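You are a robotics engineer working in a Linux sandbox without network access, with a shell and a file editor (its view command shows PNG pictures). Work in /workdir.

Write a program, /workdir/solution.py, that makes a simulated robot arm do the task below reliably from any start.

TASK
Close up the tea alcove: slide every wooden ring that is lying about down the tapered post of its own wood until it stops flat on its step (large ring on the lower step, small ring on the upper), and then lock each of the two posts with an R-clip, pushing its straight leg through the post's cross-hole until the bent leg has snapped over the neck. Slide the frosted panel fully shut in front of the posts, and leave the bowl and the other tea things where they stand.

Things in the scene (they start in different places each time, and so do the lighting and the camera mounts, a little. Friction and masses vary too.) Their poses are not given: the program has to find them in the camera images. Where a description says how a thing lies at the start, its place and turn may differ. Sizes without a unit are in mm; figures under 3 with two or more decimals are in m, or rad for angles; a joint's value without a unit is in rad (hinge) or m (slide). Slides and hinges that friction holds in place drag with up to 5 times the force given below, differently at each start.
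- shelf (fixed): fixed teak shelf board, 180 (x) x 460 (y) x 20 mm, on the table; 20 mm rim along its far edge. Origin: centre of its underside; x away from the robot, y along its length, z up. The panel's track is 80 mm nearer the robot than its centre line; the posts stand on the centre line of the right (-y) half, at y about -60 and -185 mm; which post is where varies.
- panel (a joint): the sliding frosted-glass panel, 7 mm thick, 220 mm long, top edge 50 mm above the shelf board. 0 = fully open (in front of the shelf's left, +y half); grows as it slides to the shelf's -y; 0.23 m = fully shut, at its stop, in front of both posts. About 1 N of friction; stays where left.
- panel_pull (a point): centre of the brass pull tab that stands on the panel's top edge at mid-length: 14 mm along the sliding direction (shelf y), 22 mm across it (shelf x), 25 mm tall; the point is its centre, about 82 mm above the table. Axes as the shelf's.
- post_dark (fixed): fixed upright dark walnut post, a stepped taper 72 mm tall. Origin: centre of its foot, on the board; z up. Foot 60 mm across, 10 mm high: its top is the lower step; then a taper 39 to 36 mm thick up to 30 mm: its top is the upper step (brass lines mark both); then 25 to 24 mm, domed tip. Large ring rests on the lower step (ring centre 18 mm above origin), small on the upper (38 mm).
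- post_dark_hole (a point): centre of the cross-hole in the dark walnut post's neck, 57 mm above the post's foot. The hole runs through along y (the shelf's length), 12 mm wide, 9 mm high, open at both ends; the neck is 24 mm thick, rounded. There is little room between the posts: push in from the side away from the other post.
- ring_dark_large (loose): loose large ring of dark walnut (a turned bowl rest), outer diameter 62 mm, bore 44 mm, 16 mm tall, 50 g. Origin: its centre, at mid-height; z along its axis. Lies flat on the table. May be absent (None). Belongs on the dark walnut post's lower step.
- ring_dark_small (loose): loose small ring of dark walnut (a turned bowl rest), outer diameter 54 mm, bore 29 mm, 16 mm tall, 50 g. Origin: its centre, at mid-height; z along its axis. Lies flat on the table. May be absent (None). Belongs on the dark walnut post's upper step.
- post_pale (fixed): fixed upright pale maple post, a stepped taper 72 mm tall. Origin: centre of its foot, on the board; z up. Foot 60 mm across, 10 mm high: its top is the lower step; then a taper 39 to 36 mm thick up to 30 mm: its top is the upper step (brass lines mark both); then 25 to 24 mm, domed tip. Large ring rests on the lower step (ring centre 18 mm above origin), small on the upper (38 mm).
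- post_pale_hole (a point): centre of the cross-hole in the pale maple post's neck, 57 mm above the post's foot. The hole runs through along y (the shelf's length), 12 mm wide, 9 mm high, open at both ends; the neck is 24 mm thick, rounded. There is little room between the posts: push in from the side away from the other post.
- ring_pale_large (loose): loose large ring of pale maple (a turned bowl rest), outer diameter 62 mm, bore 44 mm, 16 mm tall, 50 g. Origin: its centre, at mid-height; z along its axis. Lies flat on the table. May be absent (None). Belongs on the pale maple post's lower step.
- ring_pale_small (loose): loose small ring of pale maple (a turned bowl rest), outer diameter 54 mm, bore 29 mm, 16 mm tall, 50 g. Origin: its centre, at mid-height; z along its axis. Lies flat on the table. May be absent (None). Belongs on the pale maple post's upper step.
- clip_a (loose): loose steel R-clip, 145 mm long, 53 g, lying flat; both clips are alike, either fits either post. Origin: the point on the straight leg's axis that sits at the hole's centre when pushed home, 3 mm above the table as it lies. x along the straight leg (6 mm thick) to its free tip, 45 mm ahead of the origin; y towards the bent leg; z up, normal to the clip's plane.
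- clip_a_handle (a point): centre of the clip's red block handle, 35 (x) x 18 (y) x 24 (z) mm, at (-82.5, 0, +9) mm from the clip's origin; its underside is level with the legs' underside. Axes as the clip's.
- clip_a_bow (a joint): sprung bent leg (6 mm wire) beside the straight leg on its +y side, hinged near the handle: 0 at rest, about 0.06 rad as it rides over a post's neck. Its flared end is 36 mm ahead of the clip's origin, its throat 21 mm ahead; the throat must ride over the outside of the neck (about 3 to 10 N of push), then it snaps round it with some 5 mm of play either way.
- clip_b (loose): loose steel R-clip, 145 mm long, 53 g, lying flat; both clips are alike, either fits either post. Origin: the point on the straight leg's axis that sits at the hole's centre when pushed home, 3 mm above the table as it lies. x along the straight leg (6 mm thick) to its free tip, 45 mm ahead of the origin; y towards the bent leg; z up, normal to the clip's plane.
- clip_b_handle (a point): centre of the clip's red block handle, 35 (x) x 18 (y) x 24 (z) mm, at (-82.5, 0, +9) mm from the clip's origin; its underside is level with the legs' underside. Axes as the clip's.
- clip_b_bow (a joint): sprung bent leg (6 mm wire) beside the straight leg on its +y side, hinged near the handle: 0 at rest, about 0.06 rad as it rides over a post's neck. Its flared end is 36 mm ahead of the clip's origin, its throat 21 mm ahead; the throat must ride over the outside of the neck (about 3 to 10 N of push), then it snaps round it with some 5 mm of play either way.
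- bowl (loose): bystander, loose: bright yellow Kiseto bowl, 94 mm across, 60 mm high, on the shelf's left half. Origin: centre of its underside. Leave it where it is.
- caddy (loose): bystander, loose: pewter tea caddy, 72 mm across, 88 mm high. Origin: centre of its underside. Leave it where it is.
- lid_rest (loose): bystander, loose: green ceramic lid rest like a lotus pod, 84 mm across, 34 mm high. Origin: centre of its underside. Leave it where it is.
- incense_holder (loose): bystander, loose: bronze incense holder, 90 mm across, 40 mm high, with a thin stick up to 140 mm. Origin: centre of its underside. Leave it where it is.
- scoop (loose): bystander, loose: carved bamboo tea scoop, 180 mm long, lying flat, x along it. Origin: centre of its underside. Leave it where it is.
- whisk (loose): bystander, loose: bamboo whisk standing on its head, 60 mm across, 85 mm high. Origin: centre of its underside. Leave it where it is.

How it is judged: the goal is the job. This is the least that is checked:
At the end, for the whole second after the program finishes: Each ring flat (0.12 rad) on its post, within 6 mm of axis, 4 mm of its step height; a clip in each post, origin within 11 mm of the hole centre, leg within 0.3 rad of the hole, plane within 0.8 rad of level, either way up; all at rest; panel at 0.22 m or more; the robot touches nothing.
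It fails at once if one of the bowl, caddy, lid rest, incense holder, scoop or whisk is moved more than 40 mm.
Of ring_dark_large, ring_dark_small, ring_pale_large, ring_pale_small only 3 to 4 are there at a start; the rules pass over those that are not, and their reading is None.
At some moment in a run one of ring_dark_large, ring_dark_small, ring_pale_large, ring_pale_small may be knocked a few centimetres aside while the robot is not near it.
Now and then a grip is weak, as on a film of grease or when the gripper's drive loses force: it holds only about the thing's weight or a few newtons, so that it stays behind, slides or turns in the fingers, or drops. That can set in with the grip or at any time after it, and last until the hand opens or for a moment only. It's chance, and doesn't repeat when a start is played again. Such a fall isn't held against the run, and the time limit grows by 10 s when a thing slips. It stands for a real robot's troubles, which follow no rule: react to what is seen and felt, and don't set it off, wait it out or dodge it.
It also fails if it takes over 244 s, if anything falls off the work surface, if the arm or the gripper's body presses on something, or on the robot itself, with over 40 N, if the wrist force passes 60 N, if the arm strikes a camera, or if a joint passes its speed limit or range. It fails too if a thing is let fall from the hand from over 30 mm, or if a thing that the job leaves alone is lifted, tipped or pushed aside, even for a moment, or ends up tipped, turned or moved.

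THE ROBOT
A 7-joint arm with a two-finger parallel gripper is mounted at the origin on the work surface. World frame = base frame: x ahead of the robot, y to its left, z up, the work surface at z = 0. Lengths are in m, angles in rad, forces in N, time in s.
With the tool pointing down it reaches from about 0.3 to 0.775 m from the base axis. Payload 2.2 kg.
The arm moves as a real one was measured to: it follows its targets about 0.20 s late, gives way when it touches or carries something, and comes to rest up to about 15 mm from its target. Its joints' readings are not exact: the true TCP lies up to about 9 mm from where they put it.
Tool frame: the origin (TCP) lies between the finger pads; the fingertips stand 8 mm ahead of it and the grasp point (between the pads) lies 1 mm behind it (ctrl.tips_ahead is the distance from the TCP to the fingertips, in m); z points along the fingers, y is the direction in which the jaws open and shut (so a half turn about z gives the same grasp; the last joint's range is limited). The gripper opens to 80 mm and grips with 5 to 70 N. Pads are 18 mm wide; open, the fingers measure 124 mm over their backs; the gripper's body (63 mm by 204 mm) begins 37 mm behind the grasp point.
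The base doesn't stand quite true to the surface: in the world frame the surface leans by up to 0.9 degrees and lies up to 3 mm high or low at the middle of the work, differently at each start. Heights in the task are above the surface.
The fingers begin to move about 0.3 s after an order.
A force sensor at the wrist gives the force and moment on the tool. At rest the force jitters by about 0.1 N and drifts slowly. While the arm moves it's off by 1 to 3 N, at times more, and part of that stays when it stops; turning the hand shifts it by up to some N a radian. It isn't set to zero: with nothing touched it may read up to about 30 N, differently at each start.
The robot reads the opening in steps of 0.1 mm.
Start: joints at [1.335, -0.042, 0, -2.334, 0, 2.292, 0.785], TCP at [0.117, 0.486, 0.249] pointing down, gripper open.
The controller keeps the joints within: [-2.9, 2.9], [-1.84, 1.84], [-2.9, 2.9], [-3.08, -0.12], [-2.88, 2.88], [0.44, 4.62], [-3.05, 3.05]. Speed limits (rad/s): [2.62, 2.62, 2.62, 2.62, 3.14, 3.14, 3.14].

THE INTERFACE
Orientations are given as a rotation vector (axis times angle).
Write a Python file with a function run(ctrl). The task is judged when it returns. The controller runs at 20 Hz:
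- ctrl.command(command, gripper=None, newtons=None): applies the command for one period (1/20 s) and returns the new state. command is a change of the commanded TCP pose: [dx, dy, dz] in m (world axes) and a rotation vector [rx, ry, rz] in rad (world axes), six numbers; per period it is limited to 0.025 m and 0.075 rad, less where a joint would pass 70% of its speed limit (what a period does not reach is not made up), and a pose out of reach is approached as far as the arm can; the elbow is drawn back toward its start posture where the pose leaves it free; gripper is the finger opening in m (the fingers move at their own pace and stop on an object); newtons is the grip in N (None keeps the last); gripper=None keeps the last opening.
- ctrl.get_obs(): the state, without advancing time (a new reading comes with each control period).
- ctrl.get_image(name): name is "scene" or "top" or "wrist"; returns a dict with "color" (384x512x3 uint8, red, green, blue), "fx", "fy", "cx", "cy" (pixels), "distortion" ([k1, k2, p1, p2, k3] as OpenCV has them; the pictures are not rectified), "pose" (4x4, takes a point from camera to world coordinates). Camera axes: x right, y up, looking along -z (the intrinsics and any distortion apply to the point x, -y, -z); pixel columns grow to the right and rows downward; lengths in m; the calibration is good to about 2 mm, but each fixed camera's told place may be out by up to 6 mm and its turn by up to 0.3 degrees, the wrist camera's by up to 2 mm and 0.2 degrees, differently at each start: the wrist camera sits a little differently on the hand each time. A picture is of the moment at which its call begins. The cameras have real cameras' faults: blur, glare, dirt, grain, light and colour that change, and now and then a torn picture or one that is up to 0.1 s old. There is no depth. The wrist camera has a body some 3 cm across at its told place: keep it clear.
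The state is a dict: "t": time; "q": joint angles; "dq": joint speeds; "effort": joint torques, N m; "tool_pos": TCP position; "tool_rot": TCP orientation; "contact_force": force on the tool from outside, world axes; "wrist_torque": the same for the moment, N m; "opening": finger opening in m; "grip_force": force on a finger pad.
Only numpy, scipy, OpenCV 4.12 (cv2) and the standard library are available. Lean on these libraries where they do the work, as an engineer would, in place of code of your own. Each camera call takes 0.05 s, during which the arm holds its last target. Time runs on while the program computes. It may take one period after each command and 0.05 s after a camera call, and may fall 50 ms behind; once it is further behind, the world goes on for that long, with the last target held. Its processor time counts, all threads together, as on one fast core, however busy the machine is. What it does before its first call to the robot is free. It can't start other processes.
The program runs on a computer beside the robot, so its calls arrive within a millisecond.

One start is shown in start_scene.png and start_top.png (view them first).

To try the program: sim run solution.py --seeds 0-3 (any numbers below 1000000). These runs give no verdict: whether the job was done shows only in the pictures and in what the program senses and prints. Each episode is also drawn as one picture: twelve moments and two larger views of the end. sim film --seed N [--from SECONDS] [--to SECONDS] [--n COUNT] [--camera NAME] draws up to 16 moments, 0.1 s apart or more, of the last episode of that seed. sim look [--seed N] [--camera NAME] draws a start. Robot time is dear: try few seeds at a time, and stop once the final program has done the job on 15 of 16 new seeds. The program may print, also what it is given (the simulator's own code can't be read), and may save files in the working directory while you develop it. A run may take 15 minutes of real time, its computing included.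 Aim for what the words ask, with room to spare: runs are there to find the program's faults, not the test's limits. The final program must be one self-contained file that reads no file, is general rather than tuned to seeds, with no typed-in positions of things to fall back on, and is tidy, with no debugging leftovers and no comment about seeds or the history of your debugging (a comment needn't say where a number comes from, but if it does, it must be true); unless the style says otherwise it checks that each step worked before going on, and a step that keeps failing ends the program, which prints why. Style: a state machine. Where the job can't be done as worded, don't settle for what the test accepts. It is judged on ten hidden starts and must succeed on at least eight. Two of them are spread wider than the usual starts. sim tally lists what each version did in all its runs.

View /workdir/start_scene.png

View /workdir/start_top.png

```bash
cd /workdir; ls -la; sim --help; sim run --help; sim look --help; sim film --help; nproc; python3 -V; python3 -c "import scipy,numpy;print(scipy.__version__,numpy.__version__)"
```

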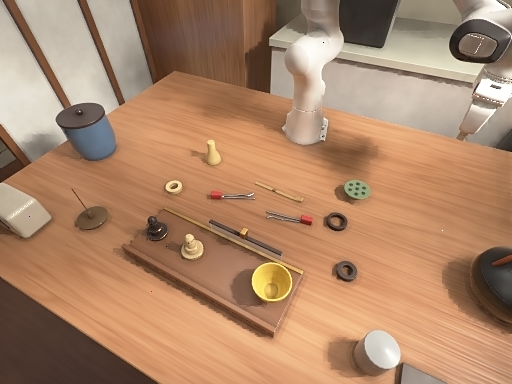

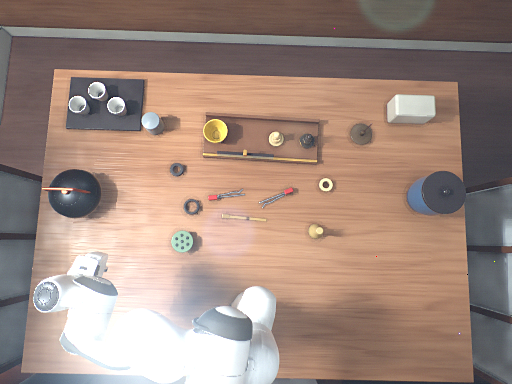

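```text
total 528
drwxr-xr-x  3 agent agent   4096 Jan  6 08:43 .
drwxr-xr-x 23 root  root    4096 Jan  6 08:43 ..
drwxr-xr-x  2 agent agent   4096 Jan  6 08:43 pics
-rw-r--r--  1 agent agent 240713 Jan  1  1970 start_scene.png
-rw-r--r--  1 agent agent 284323 Jan  1  1970 start_top.png
usage: sim [-h] {run,look,film,tally} ...

positional arguments:
  {run,look,film,tally}

options:
  -h, --help            show this help message and exit
usage: sim run [-h] [--seeds SEEDS] [--film] program

positional arguments:
  program

options:
  -h, --help     show this help message and exit
  --seeds SEEDS
  --film
usage: sim look [-h] [--seed SEED] [--camera CAMERA]

options:
  -h, --help       show this help message and exit
  --seed SEED
  --camera CAMERA
usage: sim film [-h] [--seed SEED] [--from START] [--to STOP] [--n N]
                [--camera CAMERA]

options:
  -h, --help       show this help message and exit
  --seed SEED
  --from START
  --to STOP
  --n N
  --camera CAMERA
4
Python 3.13.15
1.16.1 2.3.5
```

```bash
cd /workdir; ls pics; sim tally; for s in 1 2 3 4 5 6; do sim look --seed $s --camera top; done; sim look --seed 1 --camera wrist; sim look --seed 1; ls pics; python3 -c "import matplotlib; print('mpl')"; python3 -c "import cv2; print(cv2.__version__)"
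```

```text
no runs yet
picture: /workdir/pics/look_1.png
picture: /workdir/pics/look_2.png
picture: /workdir/pics/look_3.png
picture: /workdir/pics/look_4.png
picture: /workdir/pics/look_5.png
picture: /workdir/pics/look_6.png
picture: /workdir/pics/look_7.png
picture: /workdir/pics/look_8.png
look_1.png
look_2.png
look_3.png
look_4.png
look_5.png
look_6.png
look_7.png
look_8.png
4.12.0
Traceback (most recent call last):
  File "<string>", line 1, in <module>
    import matplotlib; print('mpl')
    ^^^^^^^^^^^^^^^^^
ModuleNotFoundError: No module named 'matplotlib'
```

```bash
cd /workdir; python3 -c "
import cv2,numpy as np
I=[cv2.imread(f'pics/look_{i}.png') for i in range(1,9)]
print([i.shape for i in I])
cv2.imwrite('m.png',np.vstack([np.hstack(I[0:3]),np.hstack(I[3:6])]))
cv2.imwrite('m2.png',np.hstack(I[6:8]))
"
```

View /workdir/m.png

View /workdir/m2.png

```text
[(384, 512, 3), (384, 512, 3), (384, 512, 3), (384, 512, 3), (384, 512, 3), (384, 512, 3), (384, 512, 3), (384, 512, 3)]
```

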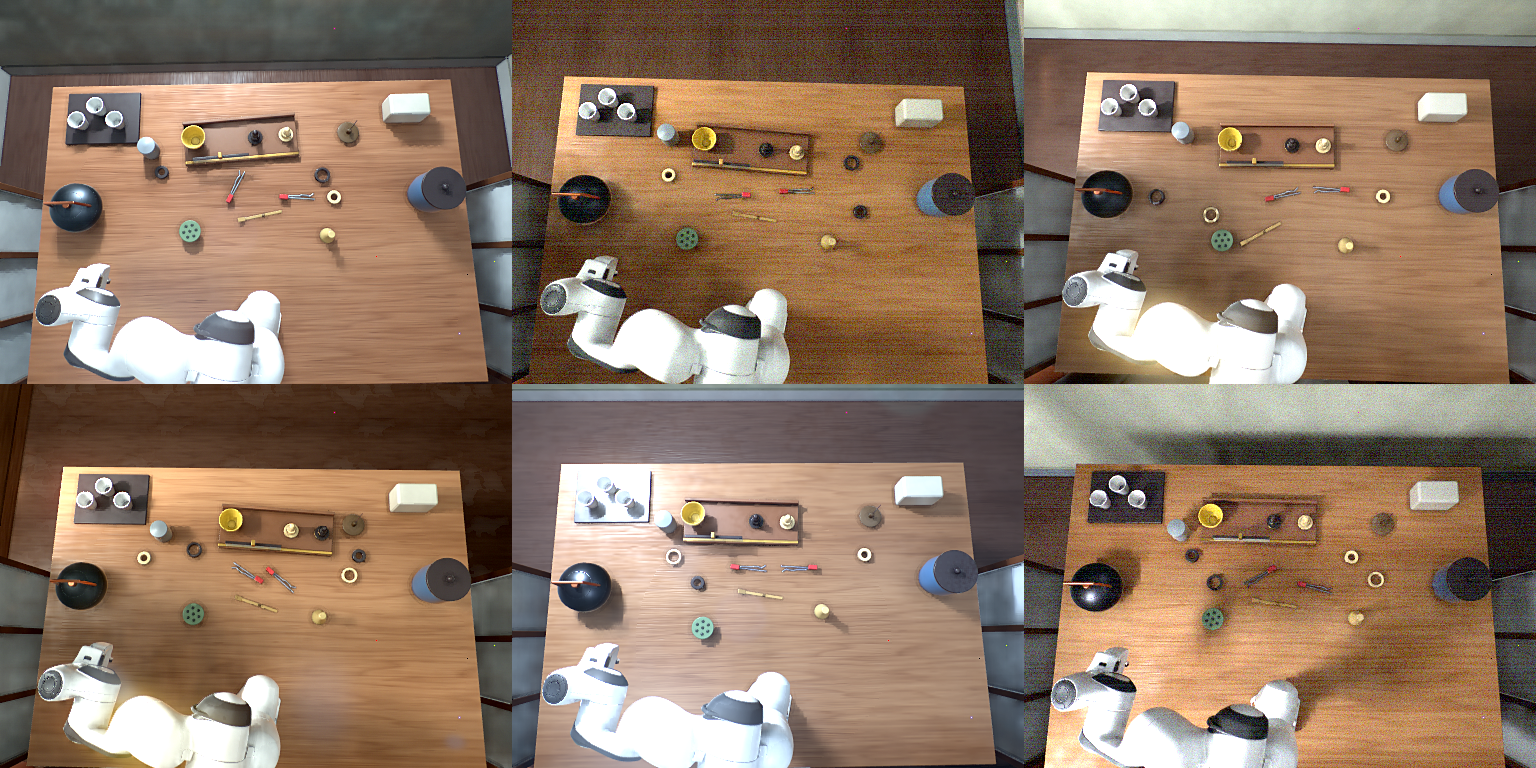

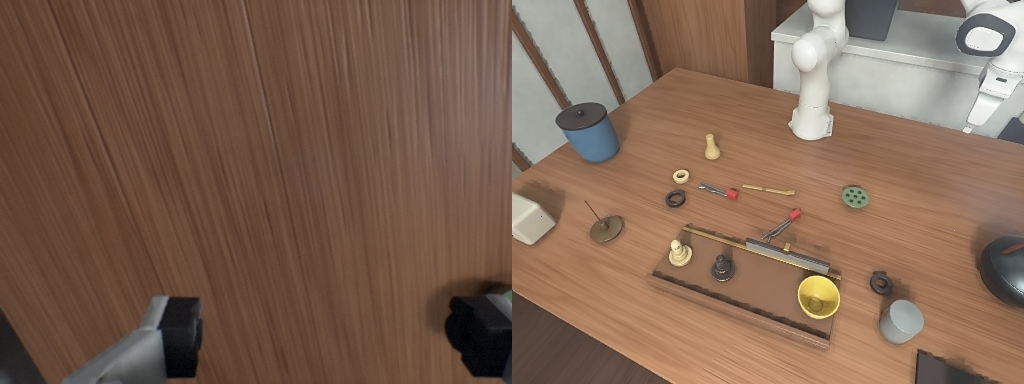

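```bash
mkdir -p /workdir/dev/data; cd /workdir; cat > dev/probe.py <<'E'
import numpy as np, pickle, time, os
from scipy.spatial.transform import Rotation as Ro
def run(ctrl):
    np.set_printoptions(precision=4,suppress=True,linewidth=150)
    o=ctrl.get_obs(); print(o, ctrl.tips_ahead, [a for a in dir(ctrl) if a[0]!='_'])
    L=[];IM=[]
    def snap(n):
        o=ctrl.get_obs(); im=ctrl.get_image(n); IM.append((n,im,o)); return im
    for n in ['top','top','top','top','scene','scene','scene','wrist']:
        im=snap(n)
    for n,im,_ in IM[3:]:
        print(n,{k:v for k,v in im.items() if k!='color'})
    T=np.eye(4);T[:3,:3]=Ro.from_rotvec(o['tool_rot']).as_matrix();T[:3,3]=o['tool_pos']
    print(np.linalg.inv(T)@im['pose'])
    S=dict(p=np.array(o['tool_pos']),R=Ro.from_rotvec(o['tool_rot']))
    def go(p,yaw,T,hold=1.0):
        R=Ro.from_euler('z',yaw)*Ro.from_euler('x',np.pi)
        p0=S['p'].copy();R0=S['R'];rv=(R*R0.inv()).as_rotvec();n=int(T*20)
        for i in range(1,n+1+int(hold*20)):
            s=min(1,i/n);s=s*s*(3-2*s)
            pn=p0+(np.array(p)-p0)*s;Rn=Ro.from_rotvec(rv*s)*R0
            o=ctrl.command(np.r_[pn-S['p'],(Rn*S['R'].inv()).as_rotvec()]);S['p']=pn;S['R']=Rn
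            L.append((pn,Rn.as_rotvec(),o))
        print(p,yaw,'err',np.array(o['tool_pos'])-p,(Ro.from_rotvec(o['tool_rot'])*R.inv()).as_rotvec(),'F',o['contact_force'],'q',o['q'])
        snap('wrist');snap('wrist')
    go([.45,.3,.25],0,2.5)
    go([.45,.0,.25],0,2)
    go([.45,-.3,.25],0,2)
    go([.58,-.15,.22],0,2)
    go([.58,-.15,.15],0,1)
    go([.58,.1,.2],0,2)
    go([.45,.0,.13],0,2)
    go([.6,-.2,.2],1.5,2.5)
    snap('top');snap('scene')
    go([.6,-.05,.2],-1.5,4)
    k=len(os.listdir('dev/data'))
    pickle.dump((L,IM),open(f'dev/data/probe_{k}.pkl','wb'))
E
time sim run dev/probe.py --seeds 1; ls dev/data pics
```

```text
seed 1: ran (31.7 s)
  peaks (forces smoothed over 0.04 s; joint_speed as a share of its limit): {'wrist_N': 0.65, 'joint_speed': 0.38}
  printed:
    {'t': 0.0, 'q': array([ 1.3349, -0.0424,  0.0001, -2.334 ,  0.    ,  2.2923,  0.7854]), 'dq': array([-0.0026, -0.0003,  0.0031,  0.0021,  0.0017,  0.0023,  0.0014]), 'effort': array([ -0.3408, -26.5121,  -0.3723,  20.6832,   0.4839,   2.2427,   0.0073]), 'tool_pos': array([0.1168, 0.4863, 0.2496]), 'tool_rot': array([-2.467 , -1.9444, -0.0009]), 'contact_force': array([ 1.4468, -9.3926, -4.2386]), 'wrist_torque': array([-0.11  ,  0.0199, -0.0953]), 'grip_force': 0.0, 'opening': 0.08046} 0.008 ['MotionError', 'command', 'get_image', 'get_obs', 'tips_ahead']
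    top {'fx': 347.38800000000003, 'fy': 347.38800000000003, 'cx': 257.088, 'cy': 193.112, 'distortion': array([0., 0., 0., 0., 0.]), 'pose': array([[-0.0199,  0.987 , -0.1595,  0.243 ],
           [-0.9998, -0.0203, -0.0004, -0.0035],
           [-0.0036,  0.1594,  0.9872,  1.3779],
           [ 0.    ,  0.    ,  0.    ,  1.    ]])}
    scene {'fx': 278.93333333333334, 'fy': 278.93333333333334, 'cx': 255.76666666666668, 'cy': 191.76666666666668, 'distortion': array([0., 0., 0., 0., 0.]), 'pose': array([[-0.3988, -0.678 ,  0.6174,  0.9605],
           [ 0.917 , -0.3028,  0.2598,  0.2232],
           [ 0.0109,  0.6697,  0.7425,  0.6836],
           [ 0.    ,  0.    ,  0.    ,  1.    ]])}
    scene {'fx': 278.93333333333334, 'fy': 278.93333333333334, 'cx': 255.76666666666668, 'cy': 191.76666666666668, 'distortion': array([0., 0., 0., 0., 0.]), 'pose': array([[-0.3988, -0.678 ,  0.6174,  0.9605],
           [ 0.917 , -0.3028,  0.2598,  0.2232],
           [ 0.0109,  0.6697,  0.7425,  0.6836],
           [ 0.    ,  0.    ,  0.    ,  1.    ]])}
    scene {'fx': 278.93333333333334, 'fy': 278.93333333333334, 'cx': 255.76666666666668, 'cy': 191.76666666666668, 'distortion': array([0., 0., 0., 0., 0.]), 'pose': array([[-0.3988, -0.678 ,  0.6174,  0.9605],
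           [ 0.917 , -0.3028,  0.2598,  0.2232],
           [ 0.0109,  0.6697,  0.7425,  0.6836],
           [ 0.    ,  0.    ,  0.    ,  1.    ]])}
    wrist {'fx': 345.92, 'fy': 345.76, 'cx': 256.3, 'cy': 191.82, 'distortion': array([-0.028 ,  0.0185,  0.    ,  0.    ,  0.    ]), 'pose': array([[ 0.9725,  0.2182,  0.0811,  0.1108],
           [-0.2328,  0.9128,  0.3356,  0.5649],
           [-0.0008, -0.3453,  0.9385,  0.3329],
           [ 0.    ,  0.    ,  0.    ,  1.    ]])}
    [[ 0.0008  0.9382  0.346   0.0751]
     [ 1.     -0.001   0.0005 -0.0242]
     [ 0.0008  0.346  -0.9382 -0.0832]
     [ 0.      0.      0.      1.    ]]
    [0.45, 0.3, 0.25] 0 err [-0.0022 -0.0048 -0.0022] [-0.0041 -0.0134  0.0198] F [-0.1369 -8.9113 -4.2893] q [ 0.7715  0.0578 -0.1873 -2.2178 -0.      2.2836  1.3502]
    [0.45, 0.0, 0.25] 0 err [ 0.0033  0.0009 -0.0026] [-0.0068  0.0232 -0.0137] F [ 0.3032 -9.0062 -4.1526] q [ 0.239  -0.1653 -0.234  -2.47   -0.0591  2.285   0.8469]
    [0.45, -0.3, 0.25] 0 err [-0.0025  0.002  -0.0021] [-0.0211 -0.0009 -0.0035] F [ 0.0171 -9.1331 -4.2251] q [-0.3317  0.0606 -0.2534 -2.2159 -0.0025  2.287   0.206 ]
    [0.58, -0.15, 0.22] 0 err [-0.0048 -0.0007 -0.0012] [-0.0054 -0.0045  0.0167] F [-0.1878 -9.3248 -3.7639] q [-0.2475  0.2585 -0.0082 -2.0228 -0.0026  2.287   0.5149]
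    [0.58, -0.15, 0.15] 0 err [-0.0015 -0.0016 -0.0002] [-0.0007  0.016   0.0165] F [-0.0416 -9.0739 -4.3437] q [-0.2475  0.3891 -0.0082 -2.0245 -0.0026  2.3984  0.5157]
    [0.58, 0.1, 0.2] 0 err [ 0.0003  0.0004 -0.0074] [ 0.017  -0.0027  0.0082] F [ 0.2835 -9.3503 -4.1965] q [ 0.0904  0.2851  0.0801 -2.0619 -0.0086  2.3516  0.9504]
    [0.45, 0.0, 0.13] 0 err [ 0.004   0.0023 -0.005 ] [-0.0064  0.0215 -0.0094] F [-0.0162 -9.4667 -3.9867] q [ 0.024   0.111  -0.0176 -2.5402 -0.0086  2.6296  0.8089]
    [0.6, -0.2, 0.2] 1.5 err [-0.003   0.0028 -0.001 ] [-0.0047 -0.0114 -0.0149] F [ 1.6816 -9.0667 -4.3416] q [-0.3328  0.3768  0.015  -1.903  -0.0086  2.2919 -1.0128]
    [0.6, -0.05, 0.2] -1.5 err [ 0.0045 -0.0012 -0.0057] [-0.0036  0.0166  0.0158] F [ 0.0073 -7.5613 -4.1166] q [ 0.0384  0.3398 -0.1286 -1.9706  0.0501  2.291   2.1529]
seed 1 drawn, picture: /workdir/pics/film_1_1.png
1 run
dev/data:
probe_0.pkl

pics:
film_1_1.png
look_1.png
look_2.png
look_3.png
look_4.png
look_5.png
look_6.png
look_7.png
look_8.png

real	0m39.666s
user	0m0.034s
sys	0m0.004s
```

```bash
cd /workdir; cat > dev/show.py <<'E'
import cv2,numpy as np
def grid(ims,n=3,name='m.png',rgb=True):
    ims=[i[...,::-1] if (rgb and i.ndim==3) else i for i in ims]
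    ims=[cv2.cvtColor(i,cv2.COLOR_GRAY2BGR) if i.ndim==2 else i for i in ims]
    h=max(i.shape[0] for i in ims);w=max(i.shape[1] for i in ims)
    ims=[cv2.copyMakeBorder(np.ascontiguousarray(i),0,h-i.shape[0],0,w-i.shape[1],0) for i in ims]
    while len(ims)%n: ims.append(np.zeros_like(ims[0]))
    cv2.imwrite('/workdir/'+name,np.vstack([np.hstack(ims[i:i+n]) for i in range(0,len(ims),n)]))
E
cd dev; python3 -c "
import pickle;from show import *
L,IM=pickle.load(open('data/probe_0.pkl','rb'))
W=[im['color'] for n,im,o in IM if n=='wrist'][1::2]
grid(W)
np.set_printoptions(precision=4,suppress=True,linewidth=150)
for p,r,o in L[185:330:2]: print(round(o['t'],2),p,o['tool_pos']-p,o['contact_force'])
"
```

View /workdir/m.png

View /workdir/pics/film_1_1.png

```text
9.9 [ 0.45 -0.3   0.25] [-0.0026  0.0019 -0.002 ] [-0.0719 -9.2538 -4.0607]
10.0 [ 0.45 -0.3   0.25] [-0.0026  0.0019 -0.002 ] [-0.0086 -9.1177 -4.2235]
10.1 [ 0.45 -0.3   0.25] [-0.0025  0.002  -0.0021] [ 0.0171 -9.1331 -4.2251]
10.3 [ 0.4509 -0.2989  0.2498] [-0.0034  0.0009 -0.0019] [ 0.1538 -9.377  -4.1007]
10.4 [ 0.4536 -0.2958  0.2492] [-0.0059 -0.0019 -0.0013] [ 0.1617 -9.3714 -4.1704]
10.5 [ 0.4579 -0.2909  0.2482] [-0.0092 -0.0055 -0.0004] [ 0.3991 -9.4468 -4.1229]
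10.6 [ 0.4635 -0.2844  0.2469] [-0.0126 -0.0088  0.0007] [ 0.979  -9.5561 -4.529 ]
10.7 [ 0.4703 -0.2766  0.2453] [-0.0157 -0.0117  0.0017] [-0.3819 -9.9073 -3.5489]
10.8 [ 0.4781 -0.2676  0.2435] [-0.0182 -0.014   0.0025] [-0.8977 -8.3979 -4.4396]
10.9 [ 0.4866 -0.2577  0.2415] [-0.0204 -0.0158  0.0031] [-0.0347 -8.9008 -3.3564]
11.0 [ 0.4958 -0.2472  0.2394] [-0.0224 -0.0176  0.0036] [ -0.0196 -10.4417  -3.8049]
11.1 [ 0.5053 -0.2362  0.2372] [-0.0241 -0.0191  0.004 ] [-0.6026 -9.6235 -3.742 ]
11.2 [ 0.515 -0.225  0.235] [-0.0252 -0.02    0.0044] [-0.4871 -9.1254 -3.45  ]
11.3 [ 0.5247 -0.2138  0.2328] [-0.0257 -0.02    0.0046] [-0.6343 -8.3127 -3.8053]
11.4 [ 0.5342 -0.2028  0.2306] [-0.0257 -0.0194  0.0047] [ 0.7481 -9.6706 -5.6619]
11.5 [ 0.5434 -0.1923  0.2285] [-0.0252 -0.0186  0.0047] [-0.1958 -9.6006 -4.6921]
11.6 [ 0.5519 -0.1824  0.2265] [-0.0244 -0.0174  0.0045] [-1.2349 -9.0317 -4.4597]
11.7 [ 0.5597 -0.1734  0.2247] [-0.0232 -0.016   0.0042] [-0.5377 -9.2404 -5.467 ]
11.8 [ 0.5665 -0.1656  0.2231] [-0.0216 -0.0142  0.0037] [ 0.5196 -8.5046 -4.0691]
11.9 [ 0.5721 -0.1591  0.2218] [-0.0194 -0.0121  0.0031] [-0.0346 -8.5204 -2.8484]
12.0 [ 0.5764 -0.1542  0.2208] [-0.0168 -0.0096  0.0023] [  1.2794 -10.0548  -4.8561]
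12.1 [ 0.5791 -0.1511  0.2202] [-0.0137 -0.0067  0.0014] [ 1.4017 -8.2951 -5.487 ]
12.2 [ 0.58 -0.15  0.22] [-0.0101 -0.0035  0.0003] [ 0.2558 -8.4579 -3.7923]
12.3 [ 0.58 -0.15  0.22] [-0.0071 -0.001  -0.0007] [ 0.5786 -8.9079 -3.697 ]
12.4 [ 0.58 -0.15  0.22] [-0.0057 -0.0005 -0.0013] [ 0.2847 -9.4843 -3.895 ]
12.5 [ 0.58 -0.15  0.22] [-0.0051 -0.0006 -0.0014] [-0.0413 -9.1258 -3.79  ]
12.6 [ 0.58 -0.15  0.22] [-0.0049 -0.0007 -0.0013] [-0.1069 -9.2559 -3.6987]
12.7 [ 0.58 -0.15  0.22] [-0.0048 -0.0007 -0.0012] [-0.1671 -9.2133 -3.5389]
12.8 [ 0.58 -0.15  0.22] [-0.0048 -0.0007 -0.0012] [-0.0307 -9.1004 -3.7559]
12.9 [ 0.58 -0.15  0.22] [-0.0048 -0.0007 -0.0012] [ 0.0932 -8.9325 -3.807 ]
13.0 [ 0.58 -0.15  0.22] [-0.0048 -0.0007 -0.0012] [-0.0213 -9.2183 -3.818 ]
13.1 [ 0.58 -0.15  0.22] [-0.0048 -0.0007 -0.0012] [-0.044  -9.1881 -3.803 ]
13.2 [ 0.58 -0.15  0.22] [-0.0048 -0.0007 -0.0012] [-0.1878 -9.3248 -3.7639]
13.4 [ 0.58  -0.15   0.218] [-0.0048 -0.0007  0.0008] [-0.0799 -9.1454 -3.7492]
13.5 [ 0.58   -0.15    0.2127] [-0.0048 -0.0007  0.0059] [-0.2278 -9.0596 -3.5295]
13.6 [ 0.58   -0.15    0.2049] [-0.0051 -0.0006  0.0122] [-0.0061 -9.706  -3.847 ]
13.7 [ 0.58   -0.15    0.1954] [-0.0059 -0.0004  0.0177] [-0.1454 -9.476  -4.7683]
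13.8 [ 0.58  -0.15   0.185] [-0.0058 -0.0005  0.0216] [  0.4756 -10.2263  -4.1694]
13.9 [ 0.58   -0.15    0.1746] [-0.0048 -0.0007  0.0232] [ 0.5771 -9.4377 -3.8686]
14.0 [ 0.58   -0.15    0.1651] [-0.0037 -0.001   0.0223] [ 0.174  -9.7791 -3.9959]
14.1 [ 0.58   -0.15    0.1573] [-0.0027 -0.0013  0.0193] [ 0.1721 -9.033  -3.8122]
14.2 [ 0.58  -0.15   0.152] [-0.0022 -0.0014  0.0144] [ 0.7469 -9.3926 -3.0761]
14.3 [ 0.58 -0.15  0.15] [-0.0019 -0.0015  0.0081] [ 0.1218 -9.3447 -4.5271]
14.4 [ 0.58 -0.15  0.15] [-0.0017 -0.0016  0.0024] [ 0.0388 -9.0895 -4.221 ]
14.5 [ 0.58 -0.15  0.15] [-0.0017 -0.0016 -0.0001] [-0.1963 -8.6982 -5.1514]
14.6 [ 0.58 -0.15  0.15] [-0.0016 -0.0016 -0.0003] [ 0.3111 -9.0117 -4.268 ]
14.7 [ 0.58 -0.15  0.15] [-0.0015 -0.0016 -0.0002] [ 0.3703 -9.0265 -4.3512]
14.8 [ 0.58 -0.15  0.15] [-0.0015 -0.0016 -0.0002] [ 0.0727 -9.0194 -4.2844]
14.9 [ 0.58 -0.15  0.15] [-0.0015 -0.0016 -0.0002] [ 0.1436 -8.9874 -4.2661]
15.0 [ 0.58 -0.15  0.15] [-0.0015 -0.0016 -0.0002] [ 0.1843 -9.1372 -4.2818]
15.1 [ 0.58 -0.15  0.15] [-0.0015 -0.0016 -0.0002] [ 0.1912 -9.3082 -4.2062]
15.2 [ 0.58 -0.15  0.15] [-0.0015 -0.0016 -0.0002] [ 0.2502 -9.1777 -4.2916]
15.3 [ 0.58 -0.15  0.15] [-0.0015 -0.0016 -0.0002] [-0.0416 -9.0739 -4.3437]
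15.5 [ 0.58   -0.1482  0.1504] [-0.0015 -0.0035 -0.0006] [ 0.1556 -9.2017 -4.2994]
15.6 [ 0.58   -0.143   0.1514] [-0.0014 -0.0084 -0.0016] [-0.1535 -9.5676 -4.3398]
15.7 [ 0.58   -0.1348  0.153 ] [-0.001  -0.0148 -0.0033] [ -0.3649 -10.1925  -4.8244]
15.8 [ 0.58   -0.124   0.1552] [ 0.0002 -0.0211 -0.0054] [ 0.0867 -9.8257 -5.0755]
15.9 [ 0.58   -0.1109  0.1578] [ 0.0021 -0.0263 -0.008 ] [ 0.07   -9.9271 -5.4713]
16.0 [ 0.58   -0.096   0.1608] [ 0.0044 -0.0299 -0.0106] [  0.8552 -10.9927  -3.9008]
16.1 [ 0.58   -0.0796  0.1641] [ 0.0062 -0.0321 -0.0124] [ -1.0314 -10.6027  -5.2271]
16.2 [ 0.58   -0.062   0.1676] [ 0.0076 -0.0333 -0.0133] [-0.9902 -8.9411 -4.1803]
16.3 [ 0.58   -0.0437  0.1713] [ 0.0085 -0.034  -0.0137] [ 0.259  -8.1753 -4.0931]
16.4 [ 0.58  -0.025  0.175] [ 0.0091 -0.0341 -0.0136] [ 0.0519 -8.6907 -3.9215]
16.5 [ 0.58   -0.0063  0.1787] [ 0.0095 -0.0336 -0.0135] [-0.4459 -9.8494 -4.6445]
16.6 [0.58   0.012  0.1824] [ 0.0096 -0.0325 -0.0134] [-0.091  -9.3129 -4.849 ]
16.7 [0.58   0.0296 0.1859] [ 0.0093 -0.0308 -0.0132] [ 0.4664 -8.9175 -4.5002]
16.8 [0.58   0.046  0.1892] [ 0.0087 -0.0285 -0.0127] [ 0.2409 -8.8703 -4.1132]
16.9 [0.58   0.0609 0.1922] [ 0.0076 -0.0257 -0.0123] [ 0.9945 -9.5264 -4.4702]
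17.0 [0.58   0.074  0.1948] [ 0.0061 -0.0226 -0.0118] [ 0.241  -8.9695 -3.3918]
17.1 [0.58   0.0848 0.197 ] [ 0.0043 -0.0189 -0.0113] [-0.0814 -8.5217 -4.455 ]
17.2 [0.58   0.093  0.1986] [ 0.0025 -0.0147 -0.0108] [-0.1346 -8.3604 -5.2665]
17.3 [0.58   0.0982 0.1996] [ 0.0011 -0.0099 -0.0099] [ 0.4146 -9.4194 -4.6078]
17.4 [0.58 0.1  0.2 ] [ 0.0004 -0.0044 -0.0087] [ 0.0137 -9.5785 -4.7852]
```

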